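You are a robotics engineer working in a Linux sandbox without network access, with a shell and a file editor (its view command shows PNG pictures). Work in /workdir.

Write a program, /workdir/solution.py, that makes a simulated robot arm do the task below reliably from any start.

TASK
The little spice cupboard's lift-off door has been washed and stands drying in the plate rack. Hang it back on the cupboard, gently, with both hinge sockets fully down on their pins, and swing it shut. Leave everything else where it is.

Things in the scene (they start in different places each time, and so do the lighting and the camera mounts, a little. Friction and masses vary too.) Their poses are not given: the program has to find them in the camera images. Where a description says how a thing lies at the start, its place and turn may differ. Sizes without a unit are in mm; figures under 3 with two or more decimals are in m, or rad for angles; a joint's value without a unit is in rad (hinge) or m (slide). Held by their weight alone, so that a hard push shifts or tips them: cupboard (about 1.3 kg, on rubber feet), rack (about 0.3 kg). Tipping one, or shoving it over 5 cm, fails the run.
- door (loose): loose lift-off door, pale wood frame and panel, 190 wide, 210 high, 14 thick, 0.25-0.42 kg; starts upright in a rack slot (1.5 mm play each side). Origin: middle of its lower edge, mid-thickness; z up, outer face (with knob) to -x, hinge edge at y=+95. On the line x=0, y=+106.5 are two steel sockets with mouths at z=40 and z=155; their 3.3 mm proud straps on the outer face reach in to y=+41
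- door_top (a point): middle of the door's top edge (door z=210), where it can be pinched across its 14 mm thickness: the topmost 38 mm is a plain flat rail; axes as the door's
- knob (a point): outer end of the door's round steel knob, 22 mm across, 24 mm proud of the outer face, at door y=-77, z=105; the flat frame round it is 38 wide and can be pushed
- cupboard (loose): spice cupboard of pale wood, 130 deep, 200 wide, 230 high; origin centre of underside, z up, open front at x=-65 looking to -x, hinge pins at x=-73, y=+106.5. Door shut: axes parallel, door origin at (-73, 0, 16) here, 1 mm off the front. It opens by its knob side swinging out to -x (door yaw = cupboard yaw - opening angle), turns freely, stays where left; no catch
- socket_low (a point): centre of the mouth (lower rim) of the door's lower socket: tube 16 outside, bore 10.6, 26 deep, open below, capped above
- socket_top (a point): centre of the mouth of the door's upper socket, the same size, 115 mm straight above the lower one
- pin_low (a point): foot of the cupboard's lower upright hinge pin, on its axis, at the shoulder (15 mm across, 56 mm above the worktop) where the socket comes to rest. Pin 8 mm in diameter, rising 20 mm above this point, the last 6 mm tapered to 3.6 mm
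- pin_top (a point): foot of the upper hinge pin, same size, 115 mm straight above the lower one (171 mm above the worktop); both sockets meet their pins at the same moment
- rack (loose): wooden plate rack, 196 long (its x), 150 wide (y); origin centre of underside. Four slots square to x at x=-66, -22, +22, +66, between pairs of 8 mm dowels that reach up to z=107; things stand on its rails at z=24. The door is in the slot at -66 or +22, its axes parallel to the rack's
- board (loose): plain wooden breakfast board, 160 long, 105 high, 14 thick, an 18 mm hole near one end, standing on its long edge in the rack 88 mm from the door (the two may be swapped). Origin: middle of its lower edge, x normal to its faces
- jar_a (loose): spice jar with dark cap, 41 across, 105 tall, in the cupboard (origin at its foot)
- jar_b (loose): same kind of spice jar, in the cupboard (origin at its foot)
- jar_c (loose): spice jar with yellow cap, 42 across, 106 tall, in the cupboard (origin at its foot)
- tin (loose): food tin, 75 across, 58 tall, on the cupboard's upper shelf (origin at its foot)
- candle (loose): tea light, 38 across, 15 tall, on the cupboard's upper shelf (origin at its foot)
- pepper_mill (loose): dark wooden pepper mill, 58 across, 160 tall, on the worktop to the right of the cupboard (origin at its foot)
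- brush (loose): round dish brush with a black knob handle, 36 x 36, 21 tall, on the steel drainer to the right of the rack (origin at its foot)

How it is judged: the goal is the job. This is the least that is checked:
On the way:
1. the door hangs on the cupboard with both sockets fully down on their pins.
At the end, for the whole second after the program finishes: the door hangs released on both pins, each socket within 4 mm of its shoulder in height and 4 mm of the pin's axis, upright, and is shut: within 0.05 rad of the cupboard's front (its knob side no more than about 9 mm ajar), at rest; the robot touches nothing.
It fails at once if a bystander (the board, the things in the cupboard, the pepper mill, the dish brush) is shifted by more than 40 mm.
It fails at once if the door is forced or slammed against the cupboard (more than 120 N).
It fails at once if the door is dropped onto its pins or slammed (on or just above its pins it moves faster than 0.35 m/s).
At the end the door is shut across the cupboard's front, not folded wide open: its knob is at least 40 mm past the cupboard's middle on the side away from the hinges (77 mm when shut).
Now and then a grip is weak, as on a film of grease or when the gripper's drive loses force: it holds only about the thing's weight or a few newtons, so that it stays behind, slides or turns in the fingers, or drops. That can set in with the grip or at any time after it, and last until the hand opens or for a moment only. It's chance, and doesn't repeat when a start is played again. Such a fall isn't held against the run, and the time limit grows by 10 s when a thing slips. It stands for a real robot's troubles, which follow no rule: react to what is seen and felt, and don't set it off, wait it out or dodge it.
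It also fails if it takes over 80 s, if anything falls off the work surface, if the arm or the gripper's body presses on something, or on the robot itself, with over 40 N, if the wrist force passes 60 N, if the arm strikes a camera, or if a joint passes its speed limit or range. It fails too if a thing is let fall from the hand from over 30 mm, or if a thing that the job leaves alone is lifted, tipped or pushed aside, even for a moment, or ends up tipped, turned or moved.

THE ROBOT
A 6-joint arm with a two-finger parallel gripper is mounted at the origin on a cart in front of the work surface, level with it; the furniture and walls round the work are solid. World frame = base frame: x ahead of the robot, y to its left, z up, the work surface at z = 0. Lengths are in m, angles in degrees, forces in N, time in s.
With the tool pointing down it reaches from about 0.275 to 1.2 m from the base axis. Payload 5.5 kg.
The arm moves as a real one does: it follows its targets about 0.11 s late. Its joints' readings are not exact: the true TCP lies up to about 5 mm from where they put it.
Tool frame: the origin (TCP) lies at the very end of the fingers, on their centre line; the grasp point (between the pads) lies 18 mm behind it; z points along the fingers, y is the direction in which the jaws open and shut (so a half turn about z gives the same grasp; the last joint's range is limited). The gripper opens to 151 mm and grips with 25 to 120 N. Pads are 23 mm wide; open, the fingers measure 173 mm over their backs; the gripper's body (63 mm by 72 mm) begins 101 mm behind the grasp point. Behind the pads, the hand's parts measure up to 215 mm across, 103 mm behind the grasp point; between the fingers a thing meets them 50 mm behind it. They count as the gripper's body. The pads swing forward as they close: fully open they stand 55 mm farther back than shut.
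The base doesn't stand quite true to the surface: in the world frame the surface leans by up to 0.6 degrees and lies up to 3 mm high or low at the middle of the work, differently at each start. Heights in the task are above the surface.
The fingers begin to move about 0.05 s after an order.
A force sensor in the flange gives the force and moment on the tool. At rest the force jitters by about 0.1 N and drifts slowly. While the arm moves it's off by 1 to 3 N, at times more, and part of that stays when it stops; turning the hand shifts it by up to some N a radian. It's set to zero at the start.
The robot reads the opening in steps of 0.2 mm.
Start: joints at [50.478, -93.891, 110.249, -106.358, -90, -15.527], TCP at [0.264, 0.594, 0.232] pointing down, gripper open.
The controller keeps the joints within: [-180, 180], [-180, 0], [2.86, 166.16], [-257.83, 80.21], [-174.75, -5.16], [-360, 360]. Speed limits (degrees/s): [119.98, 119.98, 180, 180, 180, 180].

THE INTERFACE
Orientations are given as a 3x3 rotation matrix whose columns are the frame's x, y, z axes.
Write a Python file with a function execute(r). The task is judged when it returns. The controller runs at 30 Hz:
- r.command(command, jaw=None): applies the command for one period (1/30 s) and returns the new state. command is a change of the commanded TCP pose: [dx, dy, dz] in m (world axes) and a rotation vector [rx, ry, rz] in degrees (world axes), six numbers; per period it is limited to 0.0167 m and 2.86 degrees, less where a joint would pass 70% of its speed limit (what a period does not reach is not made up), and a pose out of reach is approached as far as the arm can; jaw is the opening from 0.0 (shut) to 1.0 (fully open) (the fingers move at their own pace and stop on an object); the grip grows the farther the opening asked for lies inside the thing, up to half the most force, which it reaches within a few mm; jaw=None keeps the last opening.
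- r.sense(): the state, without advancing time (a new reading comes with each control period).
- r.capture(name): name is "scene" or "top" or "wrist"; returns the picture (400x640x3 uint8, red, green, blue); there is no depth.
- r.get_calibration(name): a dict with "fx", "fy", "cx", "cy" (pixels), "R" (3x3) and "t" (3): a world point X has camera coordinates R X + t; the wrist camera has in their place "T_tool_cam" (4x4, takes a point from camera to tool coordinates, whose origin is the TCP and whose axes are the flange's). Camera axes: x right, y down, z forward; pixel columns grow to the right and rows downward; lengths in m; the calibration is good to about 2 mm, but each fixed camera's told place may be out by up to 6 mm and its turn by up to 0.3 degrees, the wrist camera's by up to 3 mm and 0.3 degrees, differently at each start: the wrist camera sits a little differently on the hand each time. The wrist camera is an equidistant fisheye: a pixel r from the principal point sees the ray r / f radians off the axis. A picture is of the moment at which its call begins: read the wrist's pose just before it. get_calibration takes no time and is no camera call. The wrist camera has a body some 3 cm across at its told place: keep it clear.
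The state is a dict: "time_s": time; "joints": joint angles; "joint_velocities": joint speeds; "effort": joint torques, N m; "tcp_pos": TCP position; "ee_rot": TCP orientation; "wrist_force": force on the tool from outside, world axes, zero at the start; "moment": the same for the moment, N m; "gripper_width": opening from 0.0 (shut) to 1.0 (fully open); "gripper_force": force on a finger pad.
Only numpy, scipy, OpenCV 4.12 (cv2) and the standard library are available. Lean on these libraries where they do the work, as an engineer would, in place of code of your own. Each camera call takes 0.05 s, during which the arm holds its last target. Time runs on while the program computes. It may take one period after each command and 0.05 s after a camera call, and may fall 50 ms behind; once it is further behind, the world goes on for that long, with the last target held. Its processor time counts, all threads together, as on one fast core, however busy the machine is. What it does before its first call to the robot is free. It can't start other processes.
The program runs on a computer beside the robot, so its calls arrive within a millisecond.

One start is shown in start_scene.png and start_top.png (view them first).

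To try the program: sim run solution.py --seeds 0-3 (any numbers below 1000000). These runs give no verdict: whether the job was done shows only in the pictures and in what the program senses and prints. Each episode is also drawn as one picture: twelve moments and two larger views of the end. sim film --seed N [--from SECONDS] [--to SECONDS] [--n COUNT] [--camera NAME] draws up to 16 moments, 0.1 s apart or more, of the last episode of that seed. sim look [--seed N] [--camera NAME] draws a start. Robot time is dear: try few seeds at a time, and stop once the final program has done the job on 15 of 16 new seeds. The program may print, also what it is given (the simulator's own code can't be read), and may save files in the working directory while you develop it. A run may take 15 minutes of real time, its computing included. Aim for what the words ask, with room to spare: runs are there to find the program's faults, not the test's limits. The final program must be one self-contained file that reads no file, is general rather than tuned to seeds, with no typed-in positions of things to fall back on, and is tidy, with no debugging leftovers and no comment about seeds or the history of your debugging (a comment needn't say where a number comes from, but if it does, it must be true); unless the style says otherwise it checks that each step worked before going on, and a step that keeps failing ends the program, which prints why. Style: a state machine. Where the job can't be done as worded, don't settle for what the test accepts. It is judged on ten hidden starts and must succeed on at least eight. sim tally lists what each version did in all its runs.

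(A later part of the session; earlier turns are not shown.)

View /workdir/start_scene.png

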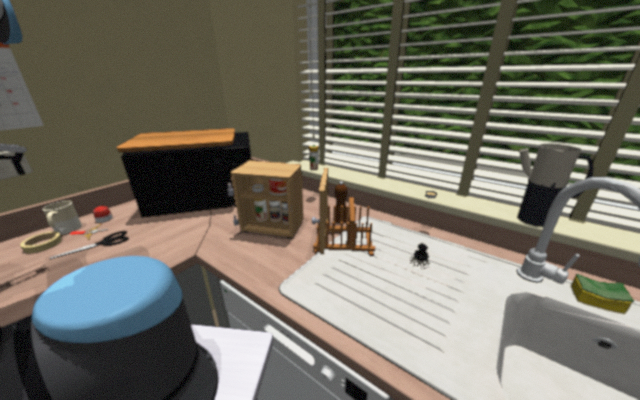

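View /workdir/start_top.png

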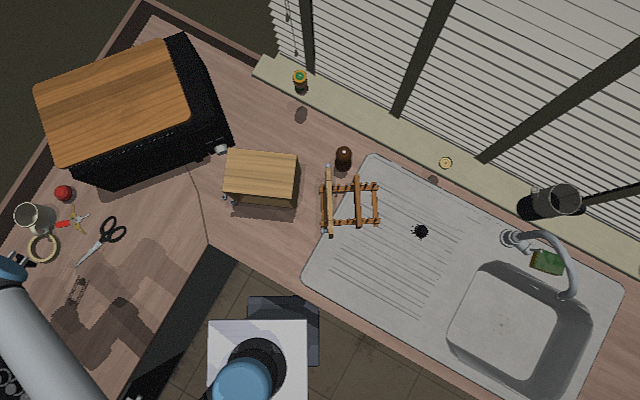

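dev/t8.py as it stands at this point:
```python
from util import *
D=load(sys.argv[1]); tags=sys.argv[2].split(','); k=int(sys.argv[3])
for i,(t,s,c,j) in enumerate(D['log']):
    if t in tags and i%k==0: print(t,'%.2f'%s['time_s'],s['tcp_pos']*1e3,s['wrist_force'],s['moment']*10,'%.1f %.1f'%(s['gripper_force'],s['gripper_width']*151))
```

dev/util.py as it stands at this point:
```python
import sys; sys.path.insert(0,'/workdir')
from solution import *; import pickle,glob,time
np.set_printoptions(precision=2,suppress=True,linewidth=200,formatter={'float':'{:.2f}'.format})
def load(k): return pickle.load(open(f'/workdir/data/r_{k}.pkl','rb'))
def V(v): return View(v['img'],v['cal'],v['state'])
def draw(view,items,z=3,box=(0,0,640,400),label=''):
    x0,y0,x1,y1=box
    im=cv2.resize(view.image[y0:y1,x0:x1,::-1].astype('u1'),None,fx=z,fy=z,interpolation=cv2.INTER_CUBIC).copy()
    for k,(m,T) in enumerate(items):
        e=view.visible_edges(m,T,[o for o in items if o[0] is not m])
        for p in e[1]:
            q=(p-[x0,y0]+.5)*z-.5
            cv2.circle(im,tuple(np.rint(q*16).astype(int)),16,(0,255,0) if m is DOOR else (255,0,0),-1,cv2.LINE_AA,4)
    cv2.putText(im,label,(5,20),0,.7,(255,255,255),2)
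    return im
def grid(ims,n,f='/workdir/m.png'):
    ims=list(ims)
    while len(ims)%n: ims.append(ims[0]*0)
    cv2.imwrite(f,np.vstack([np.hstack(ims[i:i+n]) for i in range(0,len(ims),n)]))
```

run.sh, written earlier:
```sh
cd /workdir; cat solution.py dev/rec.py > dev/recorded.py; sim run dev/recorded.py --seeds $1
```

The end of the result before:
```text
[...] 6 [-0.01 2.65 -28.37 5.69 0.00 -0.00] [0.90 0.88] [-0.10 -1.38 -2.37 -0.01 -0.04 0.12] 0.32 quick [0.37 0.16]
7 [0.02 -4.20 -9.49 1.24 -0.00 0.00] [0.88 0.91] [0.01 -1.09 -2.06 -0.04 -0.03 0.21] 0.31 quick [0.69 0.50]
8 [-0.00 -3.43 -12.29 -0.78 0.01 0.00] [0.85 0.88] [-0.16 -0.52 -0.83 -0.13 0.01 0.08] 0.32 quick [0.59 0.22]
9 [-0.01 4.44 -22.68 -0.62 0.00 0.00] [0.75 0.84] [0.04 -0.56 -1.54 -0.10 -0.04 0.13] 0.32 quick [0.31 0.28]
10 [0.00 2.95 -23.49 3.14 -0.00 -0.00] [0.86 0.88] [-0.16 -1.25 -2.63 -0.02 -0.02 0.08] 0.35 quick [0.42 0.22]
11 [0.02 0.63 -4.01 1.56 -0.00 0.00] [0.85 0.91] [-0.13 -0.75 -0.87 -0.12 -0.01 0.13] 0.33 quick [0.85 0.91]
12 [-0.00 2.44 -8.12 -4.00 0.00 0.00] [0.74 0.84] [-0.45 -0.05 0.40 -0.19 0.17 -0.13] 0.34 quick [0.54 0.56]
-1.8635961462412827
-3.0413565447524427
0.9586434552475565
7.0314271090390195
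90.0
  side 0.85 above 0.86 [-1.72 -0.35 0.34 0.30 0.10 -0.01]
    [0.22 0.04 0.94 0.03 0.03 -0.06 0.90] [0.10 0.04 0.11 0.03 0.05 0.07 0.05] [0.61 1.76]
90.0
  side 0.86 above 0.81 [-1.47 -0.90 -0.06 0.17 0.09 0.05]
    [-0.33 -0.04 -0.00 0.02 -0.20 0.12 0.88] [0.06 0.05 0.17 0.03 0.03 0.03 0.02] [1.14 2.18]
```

```bash
cd /workdir; bash dev/run.sh 2,3,4,51 | sed 's/np.float64//g; s/\(\.[0-9][0-9]\)[0-9]*/\1/g'
```

```text
seed 2: ran (28.39 s, 1.29 s of it while the program computed)
  peaks (forces smoothed over 0.04 s; joint_speed as a share of its limit): {'wrist_N': 7.87, 'joint_speed': 0.55}
  printed:
      0.0 s  find_things
      0.4 s  inspect_cupboard
       cup 0.91 [-0.49 -4.28 -0.47 -0.04 -0.30 -0.56]
      4.2 s  inspect_door
       door ((0.83), (0.59)) [11.10 -3.95 -4.22 -0.08 -0.11 0.15]
      5.4 s  plan_hanging
       free 90.0
      5.4 s  the door will be hung 40 degrees open
      5.4 s  reach_for_door
       door ((0.87), (1.0)) [-1.52 -0.93 -0.18 0.25 0.11 0.27]
      7.1 s  grasp
       held ((0.9), (0.96)) [-0.10 -0.03 0.30 -0.03 0.17 -0.18]
      8.6 s  lift
       grip ((0.9), (0.96)) [0.07 0.04 0.02 0.04 -0.14 0.05] [-0.03 -0.02 -0.15 0.03]
      9.0 s  carry
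       grip ((0.86), (0.90)) [0.09 0.13 0.40 -0.01 -0.14 0.06] [-0.04 -0.05 -0.15 0.04]
       grip ((0.87), (0.93)) [-0.09 -0.18 -1.01 0.15 -0.18 0.01] [-0.23 -0.04 -0.44 -0.13]
     11.7 s  align
       grip ((0.87), (0.93)) [-0.05 -0.22 -1.07 0.12 -0.18 0.01] [-0.16 -0.03 -0.36 -0.16]
       cup 0.75 [-0.15 1.80 3.34 -0.37 -0.08 -0.08]
       grip ((0.80), (0.96)) [0.05 0.00 -2.16 0.93 0.08 0.04] [-0.07 -0.21 -0.01 0.33]
     14.1 s  seat
       grip ((0.72), (0.96)) [-0.40 0.11 -1.50 0.73 0.34 -0.40] [0.68 -0.25 0.89 0.22]
       seat [-0.39 -0.32 14.66 -0.33 -0.26 14.66]
     15.5 s  the sockets are not down on the pins
     15.5 s  withdraw
       grip ((0.80), (1.0)) [-0.08 0.02 -1.96 0.88 0.13 -0.07] [0.08 -0.19 0.16 0.33]
     16.4 s  align
       grip ((0.88), (0.96)) [-0.02 -0.06 -0.22 0.01 0.01 -0.04] [0.10 0.00 0.10 -0.04]
       cup 0.73 [-0.10 0.25 0.18 -0.02 -0.02 -0.04]
       grip ((0.80), (0.96)) [0.02 0.04 -1.84 0.87 0.07 0.02] [-0.04 -0.17 0.01 0.38]
     17.9 s  seat
       grip ((0.80), (0.96)) [-0.02 0.04 -0.49 0.66 0.01 0.05] [-0.19 0.30 -0.20 0.99]
       seat [-0.08 -0.04 14.91 -0.08 -0.04 14.91]
     19.1 s  the sockets are not down on the pins
     19.1 s  withdraw
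       grip ((0.79), (1.0)) [0.02 -0.01 -2.09 0.92 0.06 0.07] [-0.21 -0.17 -0.17 0.37]
     20.0 s  align
       grip ((0.88), (0.93)) [-0.03 -0.05 -0.17 0.03 -0.00 0.02] [-0.12 0.04 -0.13 0.03]
       cup 0.71 [0.01 0.05 0.05 0.01 0.01 0.01]
       grip ((0.79), (0.96)) [0.05 0.10 -1.76 0.87 0.04 0.04] [-0.05 -0.24 -0.01 0.32]
     21.5 s  seat
       grip ((0.82), (0.93)) [0.04 0.06 -0.31 0.75 -0.00 0.02] [0.02 0.45 0.02 1.31]
       seat [0.05 -0.06 14.50 0.02 -0.05 14.50]
     22.6 s  the sockets are not down on the pins
     22.6 s  withdraw
       grip ((0.78), (0.93)) [0.04 0.03 -1.95 0.88 0.05 0.03] [-0.03 -0.20 0.00 0.33]
     23.5 s  align
       grip ((0.87), (0.93)) [-0.02 -0.00 -0.02 -0.00 -0.01 -0.01] [0.02 -0.01 0.01 -0.01]
       cup 0.72 [0.01 -0.02 -0.01 -0.02 -0.00 -0.01]
       grip ((0.80), (1.0)) [0.07 0.08 -1.80 0.88 0.06 0.05] [-0.07 -0.22 -0.01 0.34]
     25.0 s  seat
       grip ((0.82), (0.96)) [0.04 0.05 -0.36 0.77 0.01 0.03] [0.01 0.46 0.02 1.33]
       seat [0.04 -0.06 14.49 0.02 -0.06 14.49]
     26.1 s  the sockets are not down on the pins
     26.1 s  withdraw
       grip ((0.79), (1.0)) [0.06 0.05 -1.90 0.88 0.06 0.05] [-0.06 -0.21 0.00 0.33]
    stopped: step align keeps failing
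    data 324384
seed 3: ran (17.04 s, 3.04 s of it while the program computed)
  peaks (forces smoothed over 0.04 s; joint_speed as a share of its limit): {'wrist_N': 7.39, 'joint_speed': 0.5}
  printed:
      0.0 s  find_things
      0.4 s  inspect_cupboard
       cup 0.95 [2.97 2.43 -1.08 0.15 -0.65 1.00]
      4.2 s  inspect_door
       door ((0.83), (0.68)) [4.12 -0.67 -5.29 0.38 0.14 -1.47]
      5.3 s  plan_hanging
       free 90.0
      5.3 s  the door will be hung 40 degrees open
      5.3 s  reach_for_door
       door ((0.57), (0.34)) [-1.43 -0.79 0.27 0.09 -0.10 0.08]
      7.1 s  grasp
       held ((0.57), (0.34)) [0.19 0.27 0.23 0.03 0.15 -0.01]
      8.6 s  lift
       grip ((0.58), (0.34)) [-0.05 0.16 0.47 0.03 -0.04 -0.05] [0.09 -0.03 0.05 0.13]
      9.0 s  carry
       grip ((0.57), (0.34)) [0.06 -0.26 -1.26 0.23 -0.16 0.02] [0.02 0.05 -0.12 0.00]
       grip ((0.62), (0.34)) [0.02 0.14 0.29 0.16 -0.06 0.04] [-0.11 0.04 -0.16 0.31]
     12.3 s  align
       grip ((0.63), (0.34)) [-0.01 0.06 0.17 0.13 -0.05 0.01] [-0.05 0.09 -0.09 0.30]
       cup 0.65 [0.99 0.35 0.68 -0.14 -0.02 0.07]
       grip ((0.42), (0.34)) [-0.61 0.52 -1.16 1.60 0.71 -0.26] [-0.17 0.02 0.37 1.66]
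    stopped: the door is in the fingers, but its pose there cannot be made out
    data 200676
seed 4: ran (38.82 s, 2.58 s of it while the program computed)
  peaks (forces smoothed over 0.04 s; joint_speed as a share of its limit): {'wrist_N': 8.82, 'joint_speed': 0.43}
  printed:
      0.0 s  find_things
      0.4 s  inspect_cupboard
       cup 0.93 [11.27 0.73 -0.47 -0.38 -0.01 -0.35]
      4.2 s  inspect_door
       door ((0.82), (0.87)) [6.36 7.98 -2.04 -0.34 -0.35 1.84]
      5.1 s  plan_hanging
       free 90.0
      5.1 s  the door will be hung 40 degrees open
      5.1 s  reach_for_door
       door ((0.71), (0.53)) [-1.61 -2.02 -0.43 0.13 0.14 -0.23]
      6.7 s  grasp
       held ((0.80), (0.68)) [0.31 -0.08 -0.52 0.02 -0.10 0.21]
      8.2 s  lift
       grip ((0.75), (0.59)) [0.01 -0.09 -0.46 0.09 -0.02 0.01] [-0.02 0.02 -0.04 0.01]
      8.6 s  carry
       grip ((0.74), (0.65)) [-0.11 0.07 0.18 0.02 0.02 -0.10] [0.14 -0.01 0.13 0.06]
       grip ((0.80), (0.68)) [0.17 0.01 -0.08 0.06 -0.02 0.14] [-0.16 -0.01 -0.14 0.04]
     10.6 s  align
       grip ((0.79), (0.68)) [-0.03 -0.11 -0.41 0.07 0.00 0.00] [-0.07 0.06 -0.08 0.05]
       cup 0.79 [-1.49 -0.51 0.18 -0.10 0.22 0.10]
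       grip ((0.63), (0.68)) [0.14 0.11 -1.98 1.46 -0.32 0.03] [0.18 0.21 -0.10 1.45]
     13.0 s  seat
       grip ((0.69), (0.65)) [-0.09 -0.11 -0.77 0.56 0.10 -0.04] [-0.05 0.33 0.02 0.82]
       seat [-0.19 -0.15 -3.70 -0.18 -0.13 -3.70]
     15.8 s  the sockets are not down on the pins
     15.8 s  withdraw
       grip ((0.56), (0.65)) [-0.69 0.40 -1.85 1.84 0.52 -0.35] [-0.01 0.12 0.32 1.85]
     17.3 s  the door has slipped in the fingers
     17.3 s  align
       grip ((0.81), (0.75)) [0.58 -0.62 0.94 -1.75 -0.50 0.29] [0.02 -0.06 -0.32 -1.91]
     18.4 s  the door has slipped in the fingers
     18.4 s  set_down
       stood ((0.78), (0.68)) [1.07 0.02 -1.34 -0.06 0.19 -0.04]
     23.5 s  grasp
       held ((0.80), (0.68)) [0.08 -0.17 -1.03 0.07 0.02 0.01]
     24.3 s  lift
       grip ((0.80), (0.68)) [0.10 -0.19 -0.72 0.09 -0.03 0.08] [-0.10 0.06 -0.11 -0.01]
     24.7 s  align
       grip ((0.79), (0.65)) [0.06 -0.17 -0.68 0.09 -0.03 0.05] [-0.07 0.06 -0.09 -0.01]
       cup 0.83 [0.07 0.04 0.07 -0.02 0.06 -0.06]
       grip ((0.63), (0.68)) [0.27 0.08 -1.93 1.35 -0.35 0.11] [0.12 0.18 -0.16 1.29]
     26.3 s  seat
       grip ((0.71), (0.68)) [0.01 -0.10 -0.80 0.61 0.05 0.04] [-0.13 0.34 -0.08 0.89]
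       seat [-0.23 -0.17 -3.50 -0.21 -0.15 -3.50]
     29.1 s  the sockets are not down on the pins
     29.1 s  withdraw
       grip ((0.61), (0.62)) [0.33 -0.93 -6.94 2.23 -0.25 0.19] [-0.11 0.39 -0.29 1.25]
     30.6 s  align
       grip ((0.8), (0.68)) [0.07 -0.11 -0.37 0.03 0.00 0.06] [-0.08 0.04 -0.06 -0.01]
       cup 0.78 [-0.05 -0.03 -0.05 0.01 -0.04 0.05]
       grip ((0.61), (0.65)) [0.13 0.22 -1.66 1.41 -0.32 0.02] [0.18 0.13 -0.11 1.38]
     32.5 s  seat
       grip ((0.69), (0.65)) [-0.13 -0.14 -0.75 0.60 0.06 0.02] [-0.32 0.43 -0.30 0.99]
       seat [-0.12 -0.24 -4.01 -0.11 -0.19 -4.01]
     35.6 s  the sockets are not down on the pins
     35.6 s  withdraw
       grip ((0.63), (0.68)) [0.14 0.43 -1.72 1.76 -0.26 0.04] [0.16 0.05 -0.07 1.69]
     37.1 s  the door has slipped in the fingers
    stopped: step align keeps failing
    data 261429
seed 51: ran (25.79 s, 1.99 s of it while the program computed)
  peaks (forces smoothed over 0.04 s; joint_speed as a share of its limit): {'wrist_N': 8.98, 'joint_speed': 0.48}
  printed:
      0.0 s  find_things
      0.4 s  inspect_cupboard
       cup 0.92 [10.99 -5.31 -4.05 -0.23 -0.63 -1.79]
      5.0 s  inspect_door
       door ((0.82), (0.81)) [10.69 6.86 -4.88 0.56 -0.48 -0.89]
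      5.7 s  plan_hanging
       free 7.03
      5.7 s  the door will be hung 7 degrees open
      5.7 s  reach_for_door
       door ((0.78), (0.71)) [-0.88 -1.30 -0.73 0.07 0.05 -0.13]
      7.6 s  grasp
       held ((0.77), (0.75)) [0.42 -0.04 0.02 0.06 0.20 -0.12]
      8.9 s  lift
       grip ((0.79), (0.75)) [-0.23 0.03 0.37 -0.13 0.06 -0.17] [0.17 -0.00 0.18 -0.07]
      9.3 s  carry
       grip ((0.78), (0.81)) [-0.02 -0.19 -0.95 -0.03 -0.10 0.04] [-0.19 0.04 -0.29 -0.16]
       grip ((0.75), (0.75)) [0.03 -0.21 -1.11 0.04 -0.37 0.05] [-0.15 0.07 -0.48 -0.09]
     12.5 s  align
       grip ((0.85), (0.93)) [-0.10 -0.30 -1.55 0.05 -0.16 0.04] [-0.33 0.09 -0.50 -0.14]
       cup 0.84 [-1.11 -0.10 0.08 -0.13 0.10 -0.06]
       grip ((0.75), (0.87)) [-0.14 1.08 -2.78 0.25 0.35 -0.16] [0.28 -2.48 0.55 -2.99]
     14.9 s  the door has slipped in the fingers
       hangs ((0.57), (0.59)) [-0.86 0.63 3.12 -0.44 -0.52 3.12]
     14.9 s  release
       hangs ((0.71), (0.71)) [0.15 1.05 2.34 -0.29 -1.15 2.32]
     16.4 s  push_shut
       contact 0.04
     23.6 s  check_shut
       shut ((0.88), (0.9)) [-0.10 1.03 0.27 -0.12 -0.81 0.25] 0.00
     24.4 s  done: the door hangs on its pins and is shut
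    data 665856
seed 2 drawn, picture: /workdir/pics/film_14_2.png
seed 3 drawn, picture: /workdir/pics/film_14_3.png
seed 4 drawn, picture: /workdir/pics/film_14_4.png
seed 51 drawn, picture: /workdir/pics/film_14_51.png
4 run
```

```bash
cd /workdir; python3 dev/t8.py 324384 seat 2 | head -26; echo; python3 dev/t8.py 261429 seat 3 | head -30; echo; python3 dev/t8.py 665856 align,release 2 | tail -50
cat > dev/t19.py <<'E'
from util import *
ims=[]
for k in sys.argv[1:]:
    vs=load(k)['views']; i=[n for n,v in enumerate(vs) if v['tag']=='align'][0]
    for j in(i,i+1,i+2):
        if j>=len(vs): ims.append(ims[-1]*0); continue
        v=V(vs[j]); n=vs[max(j,i+1)]; ims.append(draw(v,[(DOOR,v.tool@n['held']),(CUPBOARD,n['cupboard'])],z=4,box=(280,0,440,120)))
grid(ims,3)
E
python3 dev/t19.py 324384 200676 261429 665856
```

View /workdir/m.png

```text
seat 14.19 [434.01 88.27 211.50] [-0.75 -0.82 -3.17] [6.12 -12.08 -0.20] 59.6 11.9
seat 14.26 [434.01 88.28 211.50] [-0.62 -0.97 -3.21] [6.08 -12.05 -0.29] 59.6 11.9
seat 14.32 [434.03 88.28 211.44] [-0.57 -0.73 -3.09] [6.03 -11.81 -0.16] 59.6 11.9
seat 14.39 [434.07 88.27 210.91] [-0.62 -1.20 -2.90] [6.01 -12.14 -0.28] 59.6 11.9
seat 14.46 [434.05 88.26 210.02] [-0.83 -0.73 -3.05] [6.16 -12.10 -0.26] 59.6 11.9
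seat 14.53 [434.03 88.26 209.03] [-1.15 -0.93 -3.25] [6.21 -11.98 -0.24] 59.6 11.9
seat 14.59 [434.02 88.24 208.02] [-0.97 -0.50 -2.59] [6.01 -12.03 -0.26] 59.6 11.9
seat 14.66 [434.03 88.24 207.03] [-0.50 -0.47 -2.57] [6.07 -12.04 -0.21] 59.6 11.9
seat 14.72 [434.03 88.22 206.03] [-0.73 -1.04 -2.78] [6.18 -12.08 -0.20] 59.6 11.9
seat 14.79 [434.03 88.22 205.03] [-1.23 -1.12 -2.83] [6.15 -12.14 -0.15] 59.6 11.9
seat 14.86 [434.04 88.21 204.03] [-0.99 -0.82 -2.84] [6.13 -12.15 -0.12] 59.6 11.9
seat 14.93 [434.03 88.20 203.03] [-1.46 -0.90 -2.21] [5.88 -11.52 -0.31] 59.6 11.9
seat 14.99 [434.10 88.18 202.10] [-1.81 -1.12 0.13] [5.18 -8.88 -0.44] 59.9 11.9
seat 15.06 [434.09 88.08 201.19] [-3.86 -4.19 -0.57] [-7.01 -0.02 0.23] 59.8 11.9
seat 15.12 [433.73 87.99 200.90] [-3.03 -3.40 -2.09] [-4.27 -5.14 -0.14] 59.7 11.9
seat 15.19 [433.78 88.02 201.27] [-2.94 -2.99 -2.27] [-2.44 -5.04 -0.11] 59.6 11.9
seat 15.26 [433.80 88.04 201.41] [-2.85 -2.90 -2.34] [-2.14 -5.26 -0.12] 59.6 11.9
seat 15.32 [433.80 88.04 201.43] [-2.60 -2.83 -2.26] [-1.90 -5.62 -0.18] 59.6 11.9
seat 15.39 [433.81 88.04 201.43] [-2.65 -2.93 -2.34] [-1.81 -5.73 -0.18] 59.6 11.9
seat 15.46 [433.80 88.05 201.44] [-2.61 -2.84 -2.49] [-1.94 -5.82 -0.21] 59.6 11.9
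seat 15.53 [433.80 88.05 201.44] [-2.58 -2.93 -2.27] [-1.94 -5.78 -0.26] 59.6 11.9
seat 18.06 [434.08 88.63 211.88] [-1.07 -0.72 -3.08] [6.12 -12.08 -0.20] 59.7 11.9
seat 18.12 [434.08 88.63 211.88] [-1.00 -0.84 -2.92] [6.20 -11.99 -0.29] 59.7 11.9
seat 18.19 [434.13 88.63 211.63] [-0.50 -0.97 -2.52] [5.98 -11.96 -0.24] 59.7 11.9
seat 18.26 [434.13 88.62 210.87] [-0.51 -0.62 -2.33] [6.08 -12.06 -0.07] 59.7 11.9
seat 18.32 [434.11 88.61 209.91] [-0.71 -0.73 -2.56] [6.15 -12.12 -0.21] 59.7 11.9

seat 13.19 [495.73 59.18 209.33] [-0.00 3.45 -1.72] [6.35 -11.91 -0.54] 59.7 11.9
seat 13.29 [495.77 59.17 209.07] [0.30 3.91 -1.59] [6.37 -11.89 -0.59] 59.7 11.9
seat 13.39 [495.75 59.16 207.85] [0.17 3.96 -1.58] [6.50 -11.94 -0.38] 59.7 11.9
seat 13.49 [495.71 59.15 206.35] [0.19 3.52 -1.54] [6.35 -11.95 -0.46] 59.7 11.9
seat 13.59 [495.70 59.14 204.86] [0.14 3.77 -1.54] [6.31 -11.97 -0.43] 59.7 11.9
seat 13.69 [495.69 59.13 203.35] [0.33 3.96 -1.43] [6.53 -11.96 -0.46] 59.7 11.9
seat 13.79 [495.68 59.13 201.86] [0.23 3.18 -1.71] [6.40 -12.15 -0.41] 59.7 11.9
seat 13.89 [495.67 59.12 200.36] [0.49 3.61 -1.61] [6.38 -12.02 -0.53] 59.7 11.9
seat 13.99 [495.65 59.11 198.85] [0.49 3.61 -1.41] [6.49 -12.12 -0.37] 59.7 11.9
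seat 14.09 [495.64 59.10 197.35] [0.77 3.68 -1.44] [6.20 -12.03 -0.48] 59.7 11.9
seat 14.19 [495.64 59.09 195.86] [0.49 3.54 -1.42] [6.49 -11.96 -0.46] 59.7 11.9
seat 14.29 [495.62 59.08 194.35] [0.09 3.30 -2.01] [6.31 -11.96 -0.37] 59.7 11.9
seat 14.39 [495.61 59.07 192.86] [0.18 3.53 -1.55] [6.39 -11.95 -0.43] 59.7 11.9
seat 14.49 [495.60 59.06 191.36] [0.01 3.28 -1.14] [6.30 -11.95 -0.43] 59.7 11.9
seat 14.59 [495.59 59.05 189.86] [0.06 3.14 -1.21] [6.10 -11.80 -0.36] 59.7 11.9
seat 14.69 [495.58 59.04 188.36] [0.11 3.52 -1.64] [6.35 -11.95 -0.50] 59.7 11.9
seat 14.79 [495.54 59.04 187.17] [0.28 3.23 -1.67] [6.34 -12.00 -0.58] 59.7 11.9
seat 14.89 [495.56 59.03 186.41] [0.36 3.32 -1.85] [6.25 -11.76 -0.46] 59.7 11.9
seat 14.99 [495.55 59.03 185.70] [0.14 3.33 -1.50] [6.19 -11.67 -0.35] 59.7 11.9
seat 15.09 [495.56 59.02 185.02] [0.13 2.73 -1.70] [6.12 -11.79 -0.39] 59.7 11.9
seat 15.19 [495.55 59.01 184.31] [0.40 3.13 -1.74] [6.32 -11.82 -0.41] 59.7 11.9
seat 15.29 [495.54 59.01 183.61] [0.23 3.33 -1.59] [6.34 -11.74 -0.26] 59.7 11.9
seat 15.39 [495.53 59.01 182.91] [0.42 3.17 -1.23] [6.17 -11.66 -0.47] 59.7 11.9
seat 15.49 [495.53 59.00 182.21] [0.18 3.59 -1.37] [6.22 -11.66 -0.41] 59.7 11.9
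seat 15.59 [495.53 58.99 181.52] [0.26 3.38 -1.18] [6.25 -11.70 -0.43] 59.7 11.9
seat 15.69 [495.51 58.96 180.88] [-2.46 2.79 3.30] [2.57 -0.67 -0.47] 60.2 11.9
seat 15.79 [495.46 58.88 180.77] [-2.07 2.63 4.06] [2.41 -0.81 -0.46] 60.4 11.9
seat 26.45 [496.05 59.13 210.28] [0.14 3.64 -2.01] [6.68 -12.25 -0.46] 59.6 11.9
seat 26.55 [496.06 59.13 210.23] [0.11 3.71 -1.50] [6.41 -11.84 -0.50] 59.6 11.9
seat 26.65 [496.09 59.13 209.28] [0.27 3.61 -1.75] [6.44 -12.03 -0.45] 59.6 11.9

align 12.68 [569.58 -166.81 434.46] [-0.30 0.55 -1.28] [11.59 -3.38 0.10] 59.9 11.5
align 12.74 [569.64 -166.82 429.12] [0.35 0.91 -1.85] [11.88 -3.43 0.16] 59.9 11.5
align 12.81 [569.70 -166.84 420.57] [-0.03 1.22 -0.96] [11.78 -3.48 0.02] 59.9 11.5
align 12.88 [569.71 -166.84 408.87] [-0.95 1.42 -1.39] [11.76 -3.62 0.13] 59.9 11.5
align 12.94 [569.70 -166.82 394.46] [0.06 1.04 -2.10] [12.06 -3.48 0.12] 59.9 11.5
align 13.01 [569.67 -166.79 377.84] [0.07 0.76 -1.14] [12.09 -3.64 0.09] 59.9 11.5
align 13.07 [569.63 -166.75 359.59] [0.07 0.19 -2.79] [12.33 -3.70 0.23] 59.9 11.5
align 13.14 [569.56 -166.71 340.32] [1.05 0.45 -2.41] [12.47 -3.80 0.17] 59.9 11.5
align 13.21 [569.48 -166.65 320.71] [1.06 0.11 -4.44] [12.85 -3.89 0.29] 59.9 11.5
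align 13.28 [569.36 -166.59 301.40] [1.14 0.07 -2.98] [12.87 -3.99 0.14] 59.9 11.5
align 13.34 [569.23 -166.53 283.04] [0.17 0.52 -4.22] [13.02 -3.87 0.11] 59.9 11.5
align 13.41 [569.10 -166.46 266.29] [-0.70 1.29 -4.17] [13.30 -3.90 0.21] 59.9 11.5
align 13.47 [568.96 -166.40 251.77] [0.05 1.08 -3.96] [13.63 -3.99 0.07] 59.8 11.5
align 13.54 [568.82 -166.34 239.91] [-0.55 0.51 -5.42] [13.60 -4.03 0.12] 59.8 11.5
align 13.61 [568.71 -166.29 231.03] [-0.64 0.15 -4.79] [13.55 -4.05 0.26] 59.8 11.5
align 13.68 [568.67 -166.28 225.61] [-0.48 1.08 -4.16] [13.59 -4.24 0.22] 59.8 11.5
align 13.74 [568.66 -166.27 223.32] [0.03 0.04 -3.54] [13.34 -3.92 0.03] 59.9 11.5
align 13.81 [568.81 -166.33 222.88] [0.19 0.28 -3.06] [12.78 -3.87 0.16] 59.9 11.5
align 13.88 [568.93 -166.38 222.87] [0.06 0.52 -2.90] [12.64 -3.84 0.32] 59.9 11.5
align 13.94 [568.98 -166.39 222.91] [0.09 0.60 -2.80] [12.66 -3.83 0.15] 59.9 11.5
align 14.01 [568.99 -166.40 222.92] [0.07 0.66 -2.79] [12.72 -3.78 0.20] 59.9 11.5
align 14.07 [569.00 -166.40 222.93] [0.23 0.70 -2.60] [12.68 -3.80 0.19] 59.9 11.5
align 14.19 [568.99 -166.40 222.93] [0.17 0.52 -2.62] [12.56 -3.84 0.18] 59.9 11.5
align 14.26 [569.02 -166.37 222.96] [-1.19 0.71 -3.33] [13.36 -2.04 -0.26] 59.9 11.5
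align 14.32 [569.60 -166.51 223.27] [-1.00 0.73 -3.05] [13.64 -2.36 -0.41] 59.9 11.5
align 14.39 [570.93 -166.97 224.05] [0.60 1.05 -3.61] [11.86 -5.78 0.38] 59.9 11.5
align 14.46 [572.18 -167.53 224.67] [1.30 -0.48 -2.73] [10.46 -8.27 0.82] 59.9 11.5
align 14.53 [572.66 -167.74 224.89] [0.49 -0.17 -2.20] [11.10 -7.16 0.47] 54.4 11.5
align 14.59 [572.60 -167.69 224.79] [-0.04 0.58 -2.93] [12.66 -6.81 0.35] 64.6 10.6
align 14.66 [572.61 -167.63 224.81] [-0.08 0.37 -2.61] [10.68 -5.87 0.36] 64.5 10.6
align 14.72 [572.55 -167.59 224.81] [-0.01 0.65 -2.74] [11.65 -6.17 0.27] 64.5 10.6
align 14.79 [572.53 -167.58 224.81] [-0.06 0.67 -2.86] [11.99 -6.37 0.37] 64.5 10.6
align 14.86 [572.52 -167.58 224.82] [0.10 0.51 -2.66] [11.78 -6.27 0.32] 64.5 10.6
release 15.31 [572.52 -167.57 224.82] [-0.13 0.62 -2.47] [11.27 -5.85 0.23] 35.5 12.4
release 15.38 [572.65 -167.67 225.02] [0.22 0.13 0.95] [8.62 -4.59 0.12] 0.0 16.8
release 15.44 [572.73 -167.71 225.15] [0.30 0.52 0.58] [8.76 -4.63 0.08] 0.0 17.0
release 15.51 [572.74 -167.72 225.17] [0.08 0.49 0.55] [8.69 -4.47 0.27] 0.0 17.0
release 15.57 [572.64 -167.68 225.41] [0.36 0.28 0.17] [9.04 -4.55 0.24] 0.0 17.0
release 15.64 [572.56 -167.64 227.12] [-0.25 0.14 -0.79] [8.99 -4.66 0.36] 0.0 17.0
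release 15.71 [572.50 -167.62 231.18] [-0.13 -0.20 -0.20] [9.31 -4.61 0.01] 0.0 17.0
release 15.78 [572.53 -167.63 237.57] [0.43 -0.01 -0.31] [8.96 -4.55 0.42] 0.0 17.0
release 15.84 [572.60 -167.66 245.74] [0.28 0.72 0.09] [8.81 -4.64 0.36] 0.0 17.0
release 15.91 [572.69 -167.70 254.98] [1.09 0.51 -0.28] [8.73 -4.43 0.19] 0.0 17.0
release 15.97 [572.78 -167.73 264.48] [0.29 0.45 0.34] [8.59 -4.40 0.30] 0.0 17.0
release 16.04 [572.85 -167.76 273.37] [0.17 0.16 0.44] [8.25 -4.16 0.24] 0.0 17.0
release 16.11 [572.92 -167.79 280.86] [-0.71 0.54 1.59] [8.31 -4.34 0.28] 0.0 17.0
release 16.18 [572.97 -167.80 286.29] [0.54 0.26 1.45] [8.07 -4.20 0.14] 0.0 17.0
release 16.24 [572.99 -167.81 289.23] [0.67 0.09 0.64] [8.22 -4.11 0.12] 0.0 17.0
release 16.31 [572.91 -167.78 290.11] [0.26 0.55 -0.00] [8.44 -4.23 0.04] 0.0 17.0
release 16.38 [572.84 -167.76 290.23] [0.23 0.10 -0.20] [8.70 -4.14 0.25] 0.0 17.0
```

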